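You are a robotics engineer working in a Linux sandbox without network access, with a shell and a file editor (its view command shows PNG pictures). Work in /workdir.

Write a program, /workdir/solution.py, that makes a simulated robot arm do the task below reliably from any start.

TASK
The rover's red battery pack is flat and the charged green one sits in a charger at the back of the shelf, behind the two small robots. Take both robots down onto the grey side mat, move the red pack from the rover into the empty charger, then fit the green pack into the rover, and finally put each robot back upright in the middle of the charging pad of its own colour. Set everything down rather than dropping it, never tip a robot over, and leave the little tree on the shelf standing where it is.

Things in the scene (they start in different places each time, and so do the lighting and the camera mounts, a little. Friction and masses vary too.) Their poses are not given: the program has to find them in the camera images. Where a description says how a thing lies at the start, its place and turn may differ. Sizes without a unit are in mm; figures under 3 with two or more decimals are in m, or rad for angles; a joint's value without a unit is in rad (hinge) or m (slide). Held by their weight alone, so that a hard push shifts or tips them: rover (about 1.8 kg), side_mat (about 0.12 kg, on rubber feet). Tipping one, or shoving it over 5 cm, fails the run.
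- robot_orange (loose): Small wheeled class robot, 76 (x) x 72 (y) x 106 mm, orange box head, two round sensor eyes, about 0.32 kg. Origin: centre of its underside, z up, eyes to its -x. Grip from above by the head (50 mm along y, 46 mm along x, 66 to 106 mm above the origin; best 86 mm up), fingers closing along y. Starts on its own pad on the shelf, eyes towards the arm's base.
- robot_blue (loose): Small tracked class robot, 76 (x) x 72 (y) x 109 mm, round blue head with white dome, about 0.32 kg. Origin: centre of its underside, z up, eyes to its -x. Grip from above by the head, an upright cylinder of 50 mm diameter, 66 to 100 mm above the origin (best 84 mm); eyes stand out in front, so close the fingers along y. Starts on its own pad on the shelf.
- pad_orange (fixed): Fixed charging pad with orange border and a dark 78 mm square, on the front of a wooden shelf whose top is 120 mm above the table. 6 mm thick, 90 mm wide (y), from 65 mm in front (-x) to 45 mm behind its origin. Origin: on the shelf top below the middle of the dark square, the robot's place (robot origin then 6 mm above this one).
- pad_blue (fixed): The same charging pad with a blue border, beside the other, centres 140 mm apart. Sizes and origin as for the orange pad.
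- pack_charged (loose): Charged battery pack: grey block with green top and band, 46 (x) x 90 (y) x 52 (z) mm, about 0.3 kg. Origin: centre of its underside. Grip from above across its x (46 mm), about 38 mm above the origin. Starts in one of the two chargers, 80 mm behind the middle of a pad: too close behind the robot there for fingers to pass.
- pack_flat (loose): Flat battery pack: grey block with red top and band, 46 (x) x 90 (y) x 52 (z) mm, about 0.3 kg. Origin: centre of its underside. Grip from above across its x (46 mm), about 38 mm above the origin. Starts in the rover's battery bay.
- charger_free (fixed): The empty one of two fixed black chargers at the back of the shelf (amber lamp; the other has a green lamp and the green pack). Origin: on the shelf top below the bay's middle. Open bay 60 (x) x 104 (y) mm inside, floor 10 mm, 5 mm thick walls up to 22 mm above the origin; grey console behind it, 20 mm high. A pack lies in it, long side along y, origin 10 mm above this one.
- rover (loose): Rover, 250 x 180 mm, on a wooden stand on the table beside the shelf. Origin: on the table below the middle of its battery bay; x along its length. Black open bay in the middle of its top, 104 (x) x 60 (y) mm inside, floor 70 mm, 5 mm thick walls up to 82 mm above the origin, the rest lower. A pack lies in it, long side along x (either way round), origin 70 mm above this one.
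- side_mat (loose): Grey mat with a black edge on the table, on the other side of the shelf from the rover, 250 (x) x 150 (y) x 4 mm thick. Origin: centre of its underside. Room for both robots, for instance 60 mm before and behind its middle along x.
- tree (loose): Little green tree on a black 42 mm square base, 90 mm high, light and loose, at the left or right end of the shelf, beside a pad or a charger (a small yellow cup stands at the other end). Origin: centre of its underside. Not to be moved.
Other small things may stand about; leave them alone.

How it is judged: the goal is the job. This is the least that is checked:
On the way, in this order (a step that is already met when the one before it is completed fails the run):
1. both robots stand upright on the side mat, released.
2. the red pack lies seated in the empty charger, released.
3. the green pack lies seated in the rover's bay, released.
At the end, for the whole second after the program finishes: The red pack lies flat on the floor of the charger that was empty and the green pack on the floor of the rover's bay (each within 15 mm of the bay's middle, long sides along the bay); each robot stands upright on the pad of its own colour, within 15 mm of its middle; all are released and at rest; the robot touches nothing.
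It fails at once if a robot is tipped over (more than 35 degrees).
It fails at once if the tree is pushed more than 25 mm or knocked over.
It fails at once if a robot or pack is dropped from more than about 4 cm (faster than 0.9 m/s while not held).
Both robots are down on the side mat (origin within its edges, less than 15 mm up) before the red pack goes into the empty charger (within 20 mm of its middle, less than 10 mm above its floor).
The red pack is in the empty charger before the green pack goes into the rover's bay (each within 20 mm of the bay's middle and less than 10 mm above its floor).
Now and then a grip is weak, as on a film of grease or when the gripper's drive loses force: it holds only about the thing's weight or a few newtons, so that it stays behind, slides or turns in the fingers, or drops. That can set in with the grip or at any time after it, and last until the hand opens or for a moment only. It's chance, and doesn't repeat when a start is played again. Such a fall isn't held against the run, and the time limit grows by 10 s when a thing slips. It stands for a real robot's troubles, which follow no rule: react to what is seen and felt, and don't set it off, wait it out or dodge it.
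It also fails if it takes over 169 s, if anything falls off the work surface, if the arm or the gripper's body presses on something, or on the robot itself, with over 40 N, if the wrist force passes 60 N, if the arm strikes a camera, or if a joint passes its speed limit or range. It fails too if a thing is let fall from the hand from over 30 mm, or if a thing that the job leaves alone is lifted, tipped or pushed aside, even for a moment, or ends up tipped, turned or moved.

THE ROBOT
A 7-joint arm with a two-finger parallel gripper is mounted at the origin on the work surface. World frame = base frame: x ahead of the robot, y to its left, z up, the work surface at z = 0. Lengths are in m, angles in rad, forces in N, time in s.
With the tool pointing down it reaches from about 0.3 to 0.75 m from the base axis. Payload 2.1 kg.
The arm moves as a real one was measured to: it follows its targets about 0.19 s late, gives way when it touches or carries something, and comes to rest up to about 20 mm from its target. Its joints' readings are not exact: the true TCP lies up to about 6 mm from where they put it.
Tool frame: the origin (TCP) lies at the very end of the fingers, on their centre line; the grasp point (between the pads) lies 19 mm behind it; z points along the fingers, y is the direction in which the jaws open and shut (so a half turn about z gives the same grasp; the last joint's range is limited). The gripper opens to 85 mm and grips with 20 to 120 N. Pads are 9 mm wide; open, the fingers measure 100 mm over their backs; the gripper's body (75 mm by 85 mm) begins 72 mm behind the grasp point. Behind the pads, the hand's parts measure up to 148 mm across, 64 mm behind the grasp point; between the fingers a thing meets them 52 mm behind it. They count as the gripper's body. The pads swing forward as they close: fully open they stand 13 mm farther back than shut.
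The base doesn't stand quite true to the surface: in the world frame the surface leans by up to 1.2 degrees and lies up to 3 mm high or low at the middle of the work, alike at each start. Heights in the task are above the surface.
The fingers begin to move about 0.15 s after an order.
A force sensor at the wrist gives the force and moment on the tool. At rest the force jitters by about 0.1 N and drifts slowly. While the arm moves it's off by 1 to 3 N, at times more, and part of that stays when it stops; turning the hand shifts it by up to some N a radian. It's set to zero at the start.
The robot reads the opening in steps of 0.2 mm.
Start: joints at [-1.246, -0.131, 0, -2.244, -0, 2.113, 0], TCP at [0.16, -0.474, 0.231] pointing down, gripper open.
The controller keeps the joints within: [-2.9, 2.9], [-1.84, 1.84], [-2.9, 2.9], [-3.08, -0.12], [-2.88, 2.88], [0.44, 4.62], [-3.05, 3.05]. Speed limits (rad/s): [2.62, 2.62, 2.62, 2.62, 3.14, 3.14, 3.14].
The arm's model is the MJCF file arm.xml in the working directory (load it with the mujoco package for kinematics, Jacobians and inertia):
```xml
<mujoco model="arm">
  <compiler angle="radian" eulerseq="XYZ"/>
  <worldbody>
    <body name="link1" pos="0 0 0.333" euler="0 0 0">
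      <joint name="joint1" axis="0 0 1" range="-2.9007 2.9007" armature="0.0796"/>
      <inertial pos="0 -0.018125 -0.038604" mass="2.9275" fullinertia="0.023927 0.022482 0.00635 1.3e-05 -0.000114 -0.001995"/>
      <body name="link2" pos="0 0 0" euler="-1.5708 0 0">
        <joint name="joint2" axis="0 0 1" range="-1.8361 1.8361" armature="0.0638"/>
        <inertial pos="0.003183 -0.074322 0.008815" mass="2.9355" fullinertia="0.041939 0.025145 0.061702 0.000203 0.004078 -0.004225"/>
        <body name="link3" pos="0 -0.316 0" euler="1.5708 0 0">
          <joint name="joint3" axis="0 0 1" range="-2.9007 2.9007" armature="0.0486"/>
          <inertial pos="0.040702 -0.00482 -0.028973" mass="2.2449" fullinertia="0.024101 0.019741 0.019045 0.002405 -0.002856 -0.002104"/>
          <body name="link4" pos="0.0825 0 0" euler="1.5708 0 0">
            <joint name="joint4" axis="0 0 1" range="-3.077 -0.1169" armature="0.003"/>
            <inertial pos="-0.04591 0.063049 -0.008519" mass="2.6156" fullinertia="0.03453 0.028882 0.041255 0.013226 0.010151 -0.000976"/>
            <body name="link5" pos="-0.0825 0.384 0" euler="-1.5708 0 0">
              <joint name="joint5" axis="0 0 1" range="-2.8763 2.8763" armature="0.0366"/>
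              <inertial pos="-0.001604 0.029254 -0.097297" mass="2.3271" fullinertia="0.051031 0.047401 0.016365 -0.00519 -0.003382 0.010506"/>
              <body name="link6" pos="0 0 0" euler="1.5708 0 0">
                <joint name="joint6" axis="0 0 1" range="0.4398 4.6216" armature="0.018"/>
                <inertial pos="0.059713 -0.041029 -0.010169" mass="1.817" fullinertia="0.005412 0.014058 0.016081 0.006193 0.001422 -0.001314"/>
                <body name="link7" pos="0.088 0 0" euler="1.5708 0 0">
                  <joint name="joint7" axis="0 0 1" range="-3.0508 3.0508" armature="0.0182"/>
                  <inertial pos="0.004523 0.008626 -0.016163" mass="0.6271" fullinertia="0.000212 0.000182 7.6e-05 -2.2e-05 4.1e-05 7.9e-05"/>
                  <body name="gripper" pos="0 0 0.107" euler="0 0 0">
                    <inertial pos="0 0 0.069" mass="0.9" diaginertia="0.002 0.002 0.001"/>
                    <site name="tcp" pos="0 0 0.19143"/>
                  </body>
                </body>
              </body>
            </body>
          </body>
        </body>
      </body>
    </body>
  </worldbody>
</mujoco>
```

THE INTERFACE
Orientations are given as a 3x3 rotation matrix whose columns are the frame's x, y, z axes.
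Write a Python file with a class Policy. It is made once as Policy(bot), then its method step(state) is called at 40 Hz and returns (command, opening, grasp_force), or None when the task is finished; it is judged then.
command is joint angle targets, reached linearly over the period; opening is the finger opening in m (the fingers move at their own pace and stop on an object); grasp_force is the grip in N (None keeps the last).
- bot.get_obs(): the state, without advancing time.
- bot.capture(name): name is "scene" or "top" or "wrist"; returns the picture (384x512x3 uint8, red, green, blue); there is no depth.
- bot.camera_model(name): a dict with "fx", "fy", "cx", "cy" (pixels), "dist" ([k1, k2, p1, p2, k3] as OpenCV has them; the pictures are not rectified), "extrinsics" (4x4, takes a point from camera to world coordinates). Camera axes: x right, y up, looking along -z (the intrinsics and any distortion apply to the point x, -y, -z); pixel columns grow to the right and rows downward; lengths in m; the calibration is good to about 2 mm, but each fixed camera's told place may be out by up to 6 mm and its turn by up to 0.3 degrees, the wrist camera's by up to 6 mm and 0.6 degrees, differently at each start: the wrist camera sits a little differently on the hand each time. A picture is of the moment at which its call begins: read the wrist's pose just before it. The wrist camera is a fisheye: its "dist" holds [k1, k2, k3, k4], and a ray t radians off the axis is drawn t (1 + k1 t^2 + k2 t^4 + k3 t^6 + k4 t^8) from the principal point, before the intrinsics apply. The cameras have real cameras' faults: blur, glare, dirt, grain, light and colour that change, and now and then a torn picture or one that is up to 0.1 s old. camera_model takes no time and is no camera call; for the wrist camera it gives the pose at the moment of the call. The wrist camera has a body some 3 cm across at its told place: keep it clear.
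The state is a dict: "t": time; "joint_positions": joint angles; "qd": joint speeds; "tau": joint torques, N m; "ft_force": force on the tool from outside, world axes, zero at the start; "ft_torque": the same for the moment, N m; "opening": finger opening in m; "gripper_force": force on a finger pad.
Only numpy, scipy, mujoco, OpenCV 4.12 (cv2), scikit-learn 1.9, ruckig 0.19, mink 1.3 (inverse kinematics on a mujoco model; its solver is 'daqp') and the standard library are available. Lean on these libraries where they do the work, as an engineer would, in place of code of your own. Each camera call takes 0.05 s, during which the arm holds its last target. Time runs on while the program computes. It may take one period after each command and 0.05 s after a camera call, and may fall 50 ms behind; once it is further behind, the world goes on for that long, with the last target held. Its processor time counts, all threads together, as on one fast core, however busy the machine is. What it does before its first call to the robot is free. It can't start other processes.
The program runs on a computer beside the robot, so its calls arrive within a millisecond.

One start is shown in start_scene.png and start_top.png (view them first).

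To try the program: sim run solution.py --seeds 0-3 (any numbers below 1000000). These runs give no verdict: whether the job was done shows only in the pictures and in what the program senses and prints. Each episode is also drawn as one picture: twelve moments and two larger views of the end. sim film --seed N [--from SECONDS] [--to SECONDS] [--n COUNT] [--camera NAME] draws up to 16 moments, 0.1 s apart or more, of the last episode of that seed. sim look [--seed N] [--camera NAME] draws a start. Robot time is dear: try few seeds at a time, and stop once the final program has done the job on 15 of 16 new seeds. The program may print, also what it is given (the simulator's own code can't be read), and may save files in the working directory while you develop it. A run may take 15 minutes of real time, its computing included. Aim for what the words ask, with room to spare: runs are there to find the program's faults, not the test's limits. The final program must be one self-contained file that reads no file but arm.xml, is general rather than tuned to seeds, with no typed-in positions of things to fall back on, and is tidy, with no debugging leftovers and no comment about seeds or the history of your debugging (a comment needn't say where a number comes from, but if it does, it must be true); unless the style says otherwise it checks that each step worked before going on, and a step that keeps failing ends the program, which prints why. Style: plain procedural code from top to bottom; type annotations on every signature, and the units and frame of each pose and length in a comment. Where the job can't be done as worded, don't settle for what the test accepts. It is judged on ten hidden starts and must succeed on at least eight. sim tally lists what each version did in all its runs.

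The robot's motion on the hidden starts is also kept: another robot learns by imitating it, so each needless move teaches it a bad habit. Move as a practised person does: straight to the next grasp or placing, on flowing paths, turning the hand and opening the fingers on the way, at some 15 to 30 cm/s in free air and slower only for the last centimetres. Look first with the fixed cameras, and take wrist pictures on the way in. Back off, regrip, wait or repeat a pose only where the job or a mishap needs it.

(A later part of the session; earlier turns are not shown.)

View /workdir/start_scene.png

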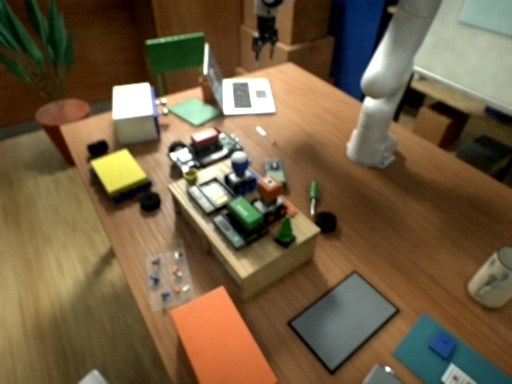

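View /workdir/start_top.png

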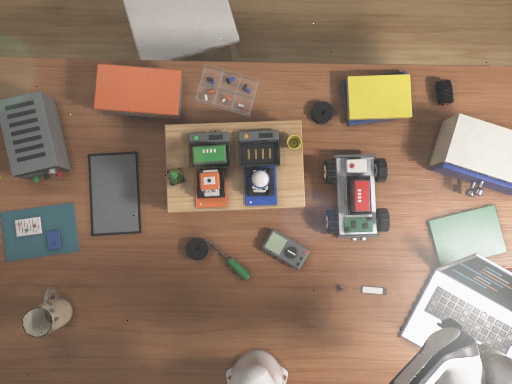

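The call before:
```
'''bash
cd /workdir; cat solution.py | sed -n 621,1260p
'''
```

```text


def reference(arm: Arm) -> Array:
    """The hand pose that the reference has reached."""
    x, y, yaw = arm.level.profile.current_position
    return np.array([x, y, arm.vertical.profile.current_position[0], yaw])


def joint_rates(arm: Arm) -> Array:
    """The reference's joint speeds (rad/s) and accelerations (rad/s^2), the elbow kept still."""
    jacobian = np.zeros((6, 7))
    mujoco.mj_jacSite(MODEL, arm.joints.data, jacobian[:3], jacobian[3:], MODEL.site("tcp").id)
    jacobian[:, 2] = 0
    level, vertical = arm.level.profile, arm.vertical.profile
    rates = [(level.current_velocity, vertical.current_velocity),
             (level.current_acceleration, vertical.current_acceleration)]
    twists = np.array([[x, y, z, 0, 0, yaw] for (x, y, yaw), (z,) in rates])
    return np.linalg.solve(jacobian.T @ jacobian + 1e-4 * np.eye(7), jacobian.T @ twists.T).T


def joint_command(arm: Arm, lead: float) -> Array:
    """Joint targets (rad) that make the soft, late arm follow the reference, lead s ahead."""
    times, angles = (np.array(column) for column in zip(*arm.history))
    due = np.array([np.interp(arm.state["t"] - DELAY, times, joint) for joint in angles.T])
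    error = due - arm.state["joint_positions"]
    speed, acceleration = joint_rates(arm)
    jacobian = np.zeros((6, 7))
    mujoco.mj_jacBody(MODEL, arm.joints.data, jacobian[:3], jacobian[3:], MODEL.body("gripper").id)
    stiffness = JOINT_STIFFNESS + jacobian.T @ FLANGE_STIFFNESS @ jacobian
    damping = JOINT_DAMPING + jacobian.T @ FLANGE_DAMPING @ jacobian
    if not arm.touching:
        arm.trim = np.clip(arm.trim + 1.5 * PERIOD * stiffness @ error, SAG - 2.5, SAG + 2.5)
    # Friction is offset in the direction in which each joint ought to move, nearly in full.
    torque = (arm.joints.get_inertia_matrix() @ acceleration + damping @ speed + arm.trim
              + 0.85 * FRICTION * np.tanh((speed + 4 * error) / 0.015)
              + (WEIGHT * jacobian[2] if arm.held else 0))
    return arm.joints.q + lead * speed + 0.6 * error + np.linalg.solve(stiffness, torque)


def tick(arm: Arm, lead: float = 0.0) -> Steps:
    """Advance the reference by the time gone by and send one command.

    The command runs lead s ahead, which evens out the hold of a camera call after it.
    """
    arm.state = arm.bot.get_obs()
    elapsed = float(np.clip(arm.state["t"] - arm.history[-1][0], PERIOD, 4 * PERIOD))
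    for motion in (arm.level, arm.vertical):
        motion.time += elapsed
        (motion.profile.current_position, motion.profile.current_velocity,
         motion.profile.current_acceleration) = motion.trajectory.at_time(motion.time)
    REACH_TASK.set_target(mink.SE3.from_matrix(tool_pose(reference(arm))))
    for _ in range(2):
        step = mink.solve_ik(arm.joints, [REACH_TASK, ELBOW_TASK], 1.0, "daqp", 1e-5,
                             limits=JOINT_LIMITS)
        arm.joints.integrate_inplace(step, 1.0)
    arm.history.append((arm.state["t"], arm.joints.q))
    yield joint_command(arm, lead), arm.opening, GRIP_FORCE
    arm.state = arm.bot.get_obs()


def settle(arm: Arm) -> Steps:
    """Let the present motion run to its end."""
    while max(time_left(arm.level), time_left(arm.vertical)) > -DELAY:
        yield from tick(arm)


def work_fingers(arm: Arm, opening: float) -> Steps:
    """Order an opening (m) and wait until the fingers are within 15 mm or stopped on something."""
    arm.opening, arm.touching = opening, True
    began, recent = arm.state["t"], deque(maxlen=4)
    while arm.state["t"] - began < 1.5:
        yield from tick(arm)
        recent.append(arm.state["opening"])
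        stopped = arm.state["t"] - began > 0.4 and np.ptp(recent) < 0.0005
        squeezing = opening < recent[-1] and arm.state["gripper_force"] > 0.8 * GRIP_FORCE
        if stopped or squeezing or abs(recent[-1] - opening) < 0.015:
            break
    arm.touching = False


# ---------------------------------------------------------------- looking with the wrist camera
# Spreads: how far the truth may lie from what is believed; m, m, m, rad, rad, rad, world axes.

FIXTURE = np.array([0.009, 0.009, 0.006, 0.008, 0.008, 0.02])
STANDING = np.array([0.004, 0.004, 0.001, 0.005, 0.005, 0.05])
MOUNT = np.array([0.003, 0.003, 0.004, 0.005, 0.005, 0.005])
PICTURE_GAP = 0.14  # s at least between wrist pictures
TRAIL_TIME = 0.2  # s at the present speed; covers a picture 0.1 s old while the hand slows down
SHARP_SPEED = 0.23  # m/s; pictures taken faster than this are too blurred to rely on


def loose_spread(thing: Thing, height: float = 0.008) -> Array:
    """The spread for a thing that may not lie flat, its height known to within that (m)."""
    return np.array([0.004, 0.004, height, thing.lean, thing.lean, 0.05])


def take_view(arm: Arm) -> tuple[View, Array]:
    """A wrist picture and the tool's pose at that moment."""
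    state = arm.bot.get_obs()
    tool, arm.pictured = sensed_tool(state), state["t"]
    return make_view(arm.bot.capture("wrist"), arm.lens, tool @ arm.mount, LOWEST_FREE_ROW), tool


def calibrate_mount(arm: Arm, pictures: list[Array]) -> None:
    """Correct the wrist camera's mount from where the open fingers show in its pictures."""
    view = make_view(np.mean(pictures, 0, dtype=np.float32), arm.lens, arm.mount)
    edges = finger_edges()
    # The fingers are sought within 8 mm of their place in the tool frame.
    poses = np.concatenate([pose_grid(make_pose(0, 0, z), (0.008, 0.008), 0.001, np.zeros(1))
                            for z in np.arange(-0.008, 0.009, 0.002)])
    start = poses[np.argmax(agreement(view, edges[::3], poses))]
    fingers = refine(view, edges, start, np.eye(4), MOUNT)
    if agreement(view, edges, fingers[None])[0] > GOOD_FIT:
        arm.mount = np.linalg.inv(fingers) @ arm.mount
    else:
        print("The fingers do not show well; keeping the wrist camera's told place.")
    arm.calibrated = True


def in_the_way(arm: Arm, scene: Scene, tool: Array, of: Thing) -> list[Solid]:
    """What may hide a thing from the wrist camera, with the tool at that pose."""
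    half = arm.state["opening"] / 2 / MM  # mm, tool frame
    fingers = boxes((-8, half, -70, 6, half + 25, 0), (-8, -half - 25, -70, 6, -half, 0))
    return [(tool, fingers)] + [(tool @ arm.in_hand if thing is arm.held else thing.pose,
                                 thing.solids) for thing in all_things(scene) if thing is not of]


def see(arm: Arm, scene: Scene, view: View, tool: Array, thing: Thing, prior: Array,
        spread: Array) -> Array | None:
    """The thing's pose in a wrist picture, or None if it does not show near the prior pose."""
    solids = in_the_way(arm, scene, tool, thing) + [(prior, thing.core)]
    pose, score = fit(view, thing.edges, prior, spread, solids)
    loose = thing.grip_width > 0 and thing is not arm.held
    return pose if score > (SURE_FIT if loose else GOOD_FIT) else None


def see_standing(arm: Arm, scene: Scene, thing: Thing,
                 spread: Array) -> tuple[Array | None, Array | None]:
    """Picture the thing's support and the thing on it; their poses, None for what does not show."""
    view, tool = take_view(arm)
    base = thing.support and see(arm, scene, view, tool, thing.support, thing.support.pose, FIXTURE)
    if base is None:
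        return None, see(arm, scene, view, tool, thing, thing.pose, loose_spread(thing))
    prior = base @ np.linalg.inv(thing.support.pose) @ thing.pose
    return base, see(arm, scene, view, tool, thing, prior, spread)


def shift_support(scene: Scene, support: Thing, pose: Array) -> None:
    """Give a support a better pose, and with it all that stands on it."""
    for thing in all_things(scene):
        if thing.support is support:
            thing.pose = pose @ np.linalg.inv(support.pose) @ thing.pose
    support.pose = pose


def track_held(arm: Arm, scene: Scene, view: View, tool: Array) -> None:
    """Update where the held thing sits between the fingers; it may have slid down."""
    slid = np.array([nudge(tool @ arm.in_hand, np.array([0, 0, -drop, 0, 0, 0]))
                     for drop in np.arange(0, 0.036, 0.004)])
    prior = slid[np.argmax(agreement(view, arm.held.edges, slid))]
    pose = see(arm, scene, view, tool, arm.held, prior, loose_spread(arm.held))
    if pose is not None:
        arm.in_hand = np.linalg.inv(tool) @ pose


@dataclass
class Sighting:
    """What one wrist picture says of where the hand should go."""
    base: Array | None  # the support's pose, if it showed
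    pose: Array  # the pose of the thing to grip, or of the place
    trail: Array  # m; how much further on its landmarks would lie if the picture were old


def landmarks(pose: Array) -> Array:
    """A pose as lengths (m, world) to compare: its origin, height played down, and its heading."""
    return np.r_[pose[:3, 3] * [1, 1, 0.6], 0.05 * pose[:2, 0]]


def make_sighting(arm: Arm, base: Array | None, pose: Array) -> Sighting:
    """A sighting from the picture just taken, with the hand's recent motion as its trail."""
    earlier = {"joint_positions": arm.state["joint_positions"] - TRAIL_TIME * arm.state["qd"]}
    motion = sensed_tool(arm.state) @ np.linalg.inv(sensed_tool(earlier))
    return Sighting(base, pose, landmarks(motion @ pose) - landmarks(pose))


def consensus(sightings: list[Sighting]) -> tuple[Sighting, bool]:
    """The sighting that the others bear out best, and whether any of them agrees with it.

    An old picture puts things further on in the direction in which the hand moves. So a sighting
    that lies further on says nothing against another, but one that lies further back does.
    """
    marks = np.array([landmarks(sighting.pose) for sighting in sightings])
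    trails = np.array([sighting.trail for sighting in sightings])
    tolerance = 2.5 * MM + 0.03 * np.linalg.norm(trails, axis=1)  # m; fast pictures are blurred
    gaps = marks - marks[:, None]  # from each candidate (rows) to each sighting
    unexplained = gaps - np.clip(gaps, np.minimum(trails, 0), np.maximum(trails, 0))
    votes = np.sum(np.linalg.norm(gaps, axis=2) < tolerance, 1)
    against = np.sum(np.linalg.norm(unexplained, axis=2) >= tolerance, 1)
    best = np.argmax(votes - 1.5 * against + 0.01 * np.arange(len(marks)))  # ties go to the latest
    return sightings[best], bool(votes[best] >= 2)


def ground_height(scene: Scene, points: Array) -> Array:
    """Roughly how high (m, world) a thing would lie at each (x, y) of points (m, world)."""
    heights = np.full(len(points), scene.mat.pose[2, 3])
    for thing, (low, high), floor in ((scene.rover, ROVER_BODY[0], ROVER_FLOOR - 0.01),
                                      (scene.shelf, scene.shelf.solids[0], PAD_TOP)):
        local = (points - thing.pose[:2, 3]) @ thing.pose[:2, :2]
        heights[np.all((local > low[:2]) & (local < high[:2]), 1)] = thing.pose[2, 3] + floor
    return heights


def search_below(arm: Arm, scene: Scene, thing: Thing) -> Array | None:
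    """The pose of a thing that lies top up, turned any way, somewhere below the hand."""
    view, tool = take_view(arm)
    # Places within 0.16 m (x) and 0.2 m (y, world) of the TCP, on the ground there or 15 mm up.
    grid = pose_grid(make_pose(*tool[:3, 3], yaw_of(thing.pose)), (0.16, 0.2), 0.003, np.zeros(1))
    grid[:, 2, 3] = ground_height(scene, grid[:, :2, 3])
    poses = most_coloured(view, grid, thing, 900)
    raised = poses.copy()
    raised[:, 2, 3] += 0.015
    poses = turned(np.concatenate([poses, raised]), np.radians(np.arange(-90, 90, 10)))
    solids, spread = in_the_way(arm, scene, tool, thing), loose_spread(thing) * [1, 1, 1, 1, 1, 2]
    pose, _ = search(view, thing.edges, poses, spread, solids)
    either_way = turned(pose[None], np.arange(0, 2 * np.pi, thing.symmetry))
    pose, score = search(view, thing.edges, either_way, spread, solids + [(pose, thing.core)])
    return pose if score > SURE_FIT else None


# ---------------------------------------------------------------- paths

HAND_RADIUS = 0.075  # m, level reach of the hand and its load around the TCP
MARGIN = 0.025  # m kept above whatever the path crosses
STEEPNESS = 6.0  # m of rise per m of level travel when leaving or nearing a place
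HOVER = 0.03  # m above the last obstacle at which the hand waits if it is not yet lined up
SLACK = 0.008  # m of level travel that may remain when the hand sinks past that height
NEAR = 0.15  # m, level distance from which a goal is looked at
PATIENCE = 3.5  # s from starting down until the hand gives up waiting for a good look
CREEP_ABOVE, CREEP_BELOW = 0.006, 0.015  # m around the expected touch that are crept through
SET_DOWN_FORCE, KNOCK_FORCE = 3.5, 7.0  # N of rise that mean a touch: creeping, and faster
MOST_LAG = 0.012  # m behind the reference that also mean a touch


class Mishap(Exception):
    """One try at moving a thing went wrong; the message says how."""


def underside(thing: Thing, pose: Array) -> float:
    """The height (m) of the thing's lowest corner, in the frame that its pose is given in."""
    low, high = thing.solids[0]
    return float(pose[2, 3] + np.minimum(pose[2, :3] * low, pose[2, :3] * high).sum())


def hang(arm: Arm) -> float:
    """How far (m) the held thing reaches below the TCP."""
    return -underside(arm.held, tool_pose(np.zeros(4)) @ arm.in_hand) if arm.held else 0.0


def skyline(arm: Arm, scene: Scene, path: Array) -> Array:
    """The lowest safe TCP height (m, world) at each (x, y) of a path (m, world)."""
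    solids = [(scene.shelf.pose, ON_THE_SHELF), (scene.rover.pose, ROVER_BODY)]
    solids += [(thing.pose, thing.solids) for thing in all_things(scene) if thing is not arm.held]
    tops = np.full(len(path), scene.mat.pose[2, 3] + CLUTTER_HEIGHT)
    for pose, corners in solids:
        local = (path - pose[:2, 3]) @ upright(pose)[:2, :2]
        for low, high in corners:
            near = np.linalg.norm(local - np.clip(local, low[:2], high[:2]), axis=1) < HAND_RADIUS
            tops = np.maximum(tops, near * (pose[2, 3] + high[2]))
    return tops + MARGIN + hang(arm)


def passing_times(motion: Motion, heights: Array) -> Array:
    """When (s from now) a vertical motion passes each of the heights (m, world)."""
    times = np.linspace(0, max(time_left(motion), 0), 40)
    passed = np.array([motion.trajectory.at_time(motion.time + t)[0][0] for t in times])
    order = np.argsort(passed, kind="stable")
    return np.interp(heights, passed[order], times[order])


def start_arch(arm: Arm, scene: Scene, goal: Array) -> tuple[float, float]:
    """Start up an arch over the skyline to a hand pose; up, across and down overlap.

    Returns when (s from now) to start across and when to start down.
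    """
    start = reference(arm)
    way = np.abs(goal[:2] - start[:2]) + 1e-6
    across = level_motion(start, CRUISE * way.max() / np.linalg.norm(way))
    arm.level.profile.max_velocity = across.profile.max_velocity
    steer(across, [goal[0], goal[1], goal[3]])
    times = np.linspace(0, time_left(across), 60)
< truncated lines 291-295 >
...[2] + min(0.02, 0.2 * way.max()))
    steer(arm.vertical, [top])
    down = vertical_motion(top)
    steer(down, [goal[2]])
    go = np.max(passing_times(arm.vertical, needed) - times, where=needed > start[2] + MM,
                initial=0)
    sink = np.max(times - passing_times(down, needed), where=needed > goal[2] + MM,
                  initial=times[-1] - time_left(down))
    return go, go + sink


def still_held(arm: Arm) -> bool:
    """Whether the fingers are still kept apart by the thing they gripped."""
    return arm.held is not None and arm.state["opening"] > arm.held.grip_width - 0.008


def check_grip(arm: Arm) -> None:
    """Notice when the held thing has left the fingers."""
    if arm.held and not still_held(arm):
        raise Mishap("it slipped out of the fingers")


def approach(arm: Arm, scene: Scene, aim: Callable[[], Array], hover: float,
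             look: Callable[[bool], bool]) -> Steps:
    """Arch over and down towards the hand pose aim(), as far as hover m above it.

    look(near) is called now and then on the way and says whether the aim is confirmed. The hand
    runs on downwards if it is, and else waits there a while. Returns whether it was confirmed.
    """
    go, sink = np.add(start_arch(arm, scene, aim() + [0, 0, hover, 0]), arm.state["t"])
    confirmed, lined_up, give_up = False, False, sink + PATIENCE
    while True:
        now, goal = arm.state["t"], aim()
        off = reference(arm) - goal
        above = max(off[2] - hover, 0)  # m
        apart = np.hypot(off[0], off[1]) + 0.1 * abs(off[3])  # m, counting the turn still to make
        lined_up = (now >= sink and (confirmed or now > give_up)
                    and (lined_up or apart < SLACK + 0.3 * above))
        if now >= go:
            head_for(arm, goal)
        if now >= sink:
            steer(arm.vertical, [goal[2] + (0.015 if lined_up else hover)])
        if lined_up and above < 0.01:
            return confirmed
        near = apart < NEAR
        picture_due = now - arm.pictured > PICTURE_GAP and (near or arm.held or not arm.calibrated)
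        yield from tick(arm, PERIOD if picture_due else 0.0)
        check_grip(arm)
        if picture_due:
            sharp = np.hypot(*arm.level.profile.current_velocity[:2]) < SHARP_SPEED
            confirmed = look(near) and sharp


def lower(arm: Arm, z: float) -> Steps:
    """Sink the open hand to z (m, world), or creep on through z until the held thing stands.

    Stops when the force rises or the hand lags, and returns whether it did.
    """
    felt = deque([arm.state["ft_force"][2]], maxlen=16)  # N, upwards
    if arm.held:
        steer(arm.vertical, [z + CREEP_ABOVE], -CREEP)
    else:
        steer(arm.vertical, [z])
    stop_at = -(CREEP_ABOVE + CREEP_BELOW) / CREEP if arm.held else FINGER_DELAY  # s left to go
    while time_left(arm.vertical) > stop_at:
        arm.touching = time_left(arm.vertical) < 0
        yield from tick(arm)
        check_grip(arm)
        felt.append(arm.state["ft_force"][2])
        height = sensed_tool(arm.state)[2, 3]
        lag = height - reference(arm)[2] + DELAY * arm.vertical.profile.current_velocity[0]  # m
        creeping = arm.held and time_left(arm.vertical) < 0.2
        rise = min(felt[-1], felt[-2]) - np.median(felt)
        if rise > (SET_DOWN_FORCE if creeping else KNOCK_FORCE) or lag > MOST_LAG:
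            arm.vertical, arm.touching = vertical_motion(height), False
            return True
    if arm.held:
        arm.vertical, arm.touching = vertical_motion(reference(arm)[2]), False
    return False


# ---------------------------------------------------------------- picking and placing

TRIES = 4
MOST_SLIDE = 0.012  # m that a thing may slide in the fingers as it is lifted
BAY_WALL = 0.012  # m above a bay's floor
SEATED = 0.007  # m above the expected floor up to which a touch is the floor and not a wall


@dataclass
class Place:
    """Where a thing is to go."""
    name: str
    support: Thing
    pose: Array  # of the thing, in the support's frame
    tolerance: float  # m, level distance within which it counts as well placed
    hand_yaw: float  # rad, world; the hand's yaw there, roughly


def pick(arm: Arm, scene: Scene, thing: Thing, hand_yaw: float) -> Steps:
    """Go to the thing, looking at it on the way in, and grip it with the hand near hand_yaw."""
    sightings, finger_pictures = [], []

    def aim() -> Array:
        """The hand pose for the grip."""
        x, y, z = transform(thing.pose, np.array([0, 0, thing.grip_height]))
        yaw = nearest_turn(yaw_of(thing.pose), hand_yaw, thing.symmetry)
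        return np.array([x, y, z - GRASP_POINT, yaw])

    def look(near: bool) -> bool:
        """Picture the fingers at first, and the thing when near."""
        if not arm.calibrated:
            arm.pictured = arm.state["t"]
            finger_pictures.append(arm.bot.capture("wrist"))
            if len(finger_pictures) == 6:
                calibrate_mount(arm, finger_pictures)
            return False
        base, pose = see_standing(arm, scene, thing, STANDING)
        if pose is not None:
            sightings.append(make_sighting(arm, base, pose))
        if len(sightings) < 2:
            return False
        best, agreed = consensus(sightings)
        if best.base is not None:
            shift_support(scene, thing.support, best.base)
        thing.pose = best.pose
        return agreed

    hover = thing.height - thing.grip_height + GRASP_POINT + HOVER  # m above the grip
    if not (yield from approach(arm, scene, aim, hover, look)):
        raise Mishap("it is not where it was thought to be")
    if (yield from lower(arm, aim()[2])):
        raise Mishap("the fingers met something on the way down")
    yield from work_fingers(arm, 0.0)
    if abs(arm.state["opening"] - thing.grip_width) > 0.006:
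        raise Mishap("the fingers did not close on it squarely")
    if arm.state["gripper_force"] < 0.3 * GRIP_FORCE:
        raise Mishap("the grip is too weak")
    gripped = make_pose(*aim()[:2], aim()[2] + GRASP_POINT - thing.grip_height, yaw_of(thing.pose))
    arm.held, arm.in_hand = thing, np.linalg.inv(sensed_tool(arm.state)) @ gripped


def carry(arm: Arm, scene: Scene, place: Place) -> Steps:
    """Carry the held thing to its place and lower it until it stands there."""
    thing, gripped_at, gripped_hang = arm.held, reference(arm), hang(arm)
    sightings = []

    def aim() -> Array:
        """The hand pose that puts the thing, as it now sits in the hand, in its place."""
        target = place.support.pose @ place.pose
        held = tool_pose(np.zeros(4)) @ arm.in_hand
        yaw = nearest_turn(yaw_of(target) - yaw_of(held), place.hand_yaw, thing.symmetry)
        x, y, _ = target[:3, 3] - transform(make_pose(0, 0, 0, yaw), held[:3, 3])
        return np.array([x, y, target[2, 3] + hang(arm), yaw])

    def look(near: bool) -> bool:
        """Watch the thing in the hand, and when near, the place too."""
        view, tool = take_view(arm)
        track_held(arm, scene, view, tool)
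        still_above = np.hypot(*(reference(arm) - gripped_at)[:2]) < 2 * MM
        if still_above and hang(arm) > gripped_hang + MOST_SLIDE:
            raise Mishap("it slides in the fingers")
        if not near:
            return False
        base = see(arm, scene, view, tool, place.support, place.support.pose, FIXTURE)
        if base is not None:
            sightings.append(make_sighting(arm, base, base @ place.pose))
        if len(sightings) < 2:
            return False
        best, agreed = consensus(sightings)
        shift_support(scene, place.support, best.base)
        return agreed

    def height_error() -> float:
        """How far (m) the thing is above the floor of its place."""
        return sensed_tool(arm.state)[2, 3] - aim()[2]

    for _ in range(TRIES):
        sightings.clear()
        if not (yield from approach(arm, scene, aim, HOVER + BAY_WALL, look)):
            print(f"The {place.support.name} does not show well; going by the last look at it.")
        touched = yield from lower(arm, aim()[2])
        if touched and height_error() > SEATED:
            track_held(arm, scene, *take_view(arm))
        if touched and height_error() <= SEATED:
            return
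        print(f"The {thing.name} did not come down on the floor of its place; lining up again.")
    raise JobFailed(f"the {thing.name} will not sit down {place.name}")


def in_place(thing: Thing, pose: Array, place: Place) -> bool:
    """Whether the thing, at that pose, stands upright and square in its place."""
    off = np.linalg.inv(place.support.pose @ place.pose) @ pose
    turn = abs(nearest_turn(yaw_of(off), 0, thing.symmetry))
    return bool(np.hypot(*off[:2, 3]) < place.tolerance and abs(off[2, 3]) < 8 * MM
                and tilt_of(off) < np.radians(5) and turn < np.radians(12))


def stand_on(thing: Thing, pose: Array, place: Place) -> None:
    """Note that the thing stands flat on the floor of its place, at that pose."""
    local = np.linalg.inv(place.support.pose) @ pose
    thing.pose = place.support.pose @ make_pose(*local[:2, 3], place.pose[2, 3], yaw_of(local))
    thing.support = place.support


def let_go(arm: Arm, scene: Scene, place: Place) -> Steps:
    """Open the fingers, rise clear, and see on the way that the thing stands well in its place."""
    thing, arm.held = arm.held, None
    stand_on(thing, sensed_tool(arm.state) @ arm.in_hand, place)
    yield from work_fingers(arm, OPEN)
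    steer(arm.vertical, [thing.pose[2, 3] + thing.height + HOVER])
    for _ in range(6):
        while arm.state["t"] - arm.pictured < PICTURE_GAP:
            yield from tick(arm)
        yield from tick(arm, PERIOD)
        base, pose = see_standing(arm, scene, thing, loose_spread(thing, 2.4 * MM))
        if pose is not None and base is not None:
            pose = place.support.pose @ np.linalg.inv(base) @ pose
        if pose is not None and in_place(thing, pose, place):
            stand_on(thing, pose, place)
            return
    raise Mishap("it is not seen standing well in its place")


def put_back(arm: Arm) -> Steps:
    """Lower a thing that slides in the fingers back onto where it was lifted from."""
    try:
        yield from lower(arm, underside(arm.held, arm.held.pose) + hang(arm))
    except Mishap:
        print(f"The {arm.held.name} has slid out of the fingers.")


def recover(arm: Arm, scene: Scene, thing: Thing) -> Steps:
    """After a mishap, stop, open the hand and find the thing again."""
    brake(arm.level)
    if still_held(arm):
        yield from put_back(arm)
    arm.held = None
    if arm.vertical.profile.current_velocity[0] < 0:
        arm.vertical = vertical_motion(sensed_tool(arm.state)[2, 3])
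    brake(arm.vertical)
    yield from work_fingers(arm, OPEN)
    ground = ground_height(scene, reference(arm)[None, :2])[0]  # m, world
    height = max(arm.vertical.profile.target_position[0], ground + thing.height + HOVER)
    for rise in (0.0, 0.05, 0.12):  # m; each look takes in more of the table
        steer(arm.vertical, [height + rise])
        yield from settle(arm)
        base, pose = see_standing(arm, scene, thing, loose_spread(thing, 2.4 * MM))
        if base is not None and pose is not None:
            shift_support(scene, thing.support, base)
            thing.pose = pose
            return
        pose = search_below(arm, scene, thing)
        if pose is not None:
            thing.pose, thing.support = pose, None
            return
    raise JobFailed(f"cannot find the {thing.name} lying top up")


def move(arm: Arm, scene: Scene, thing: Thing, hand_yaw: float, place: Place) -> Steps:
    """Bring a thing to its place, gripping it with the hand near hand_yaw (rad, world)."""
    for _ in range(TRIES):
        try:
            yield from pick(arm, scene, thing, hand_yaw)
            yield from carry(arm, scene, place)
            yield from let_go(arm, scene, place)
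            break
        except Mishap as mishap:
            print(f"{arm.state['t']:.1f} s: trouble with the {thing.name}: {mishap}.")
        yield from recover(arm, scene, thing)
        hand_yaw = np.clip(hand_yaw, -0.6, 0.6)  # keeps the last joint in range however it lies
        if in_place(thing, thing.pose, place):
            stand_on(thing, thing.pose, place)
            break
    else:
        raise JobFailed(f"the {thing.name} is still not {place.name} after {TRIES} tries")
    print(f"{arm.state['t']:.1f} s: the {thing.name} is {place.name}.")


# ---------------------------------------------------------------- the job

def look_from_above(bot: Any) -> Scene:
    """Find everything in the median of a few top pictures, taking more if that fails."""
    lens, pictures = bot.camera_model("top"), []
    while True:
        pictures += [bot.capture("top") for _ in range(3)]
        try:
            return find_scene(make_view(np.median(pictures, 0), lens, lens["extrinsics"], blur=0.6))
        except JobFailed:
            if len(pictures) >= 3 * TRIES:
                raise


def swap_battery(bot: Any) -> Steps:
    """The whole job, in order."""
    scene = look_from_above(bot)
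    arm = make_arm(bot)
    shelf, rover, mat = scene.shelf, scene.rover, scene.mat
    ahead = yaw_of(shelf.pose)  # rad, world
    sides = {scene.orange: scene.orange_side, scene.blue: -scene.orange_side}
    near, far = sides if scene.orange_side == scene.mat_side else reversed(sides)

    # The robot nearer the mat leaves first and returns last, so that neither passes over the other.
    for robot, x in ((near, MAT_SPOT_X), (far, -MAT_SPOT_X)):
        spot = Place("on the mat", mat, make_pose(x, 0, MAT_TOP), 0.02, ahead)
        yield from move(arm, scene, robot, ahead, spot)

    # Over the chargers the hand is turned so that its camera is towards the shelf's middle.
    across = ahead + scene.free_side * np.pi / 2  # rad, world
    bay = make_pose(CHARGER_X, scene.free_side * PAD_Y, CHARGER_FLOOR, np.pi / 2)  # shelf frame
    yield from move(arm, scene, scene.red, ahead,
                    Place("in the empty charger", shelf, bay, 0.011, across))
    yield from move(arm, scene, scene.green, across,
                    Place("in the rover", rover, make_pose(0, 0, ROVER_FLOOR), 0.011, ahead))

    for robot in (far, near):
        pad = Place("on its pad", shelf, make_pose(0, sides[robot] * PAD_Y, PAD_TOP), 0.009, ahead)
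        yield from move(arm, scene, robot, ahead, pad)
    yield from settle(arm)


class Policy:
    """Runs the job one command at a time."""

    def __init__(self, bot: Any) -> None:
        self.job = swap_battery(bot)

    def step(self, state: dict[str, Any]) -> Command | None:
        """The next command, or None once the job is done or has failed."""
        try:
            return next(self.job, None)
        except JobFailed as failure:
            print(f"Stopped at {state['t']:.1f} s: {failure}.")
            return None
```

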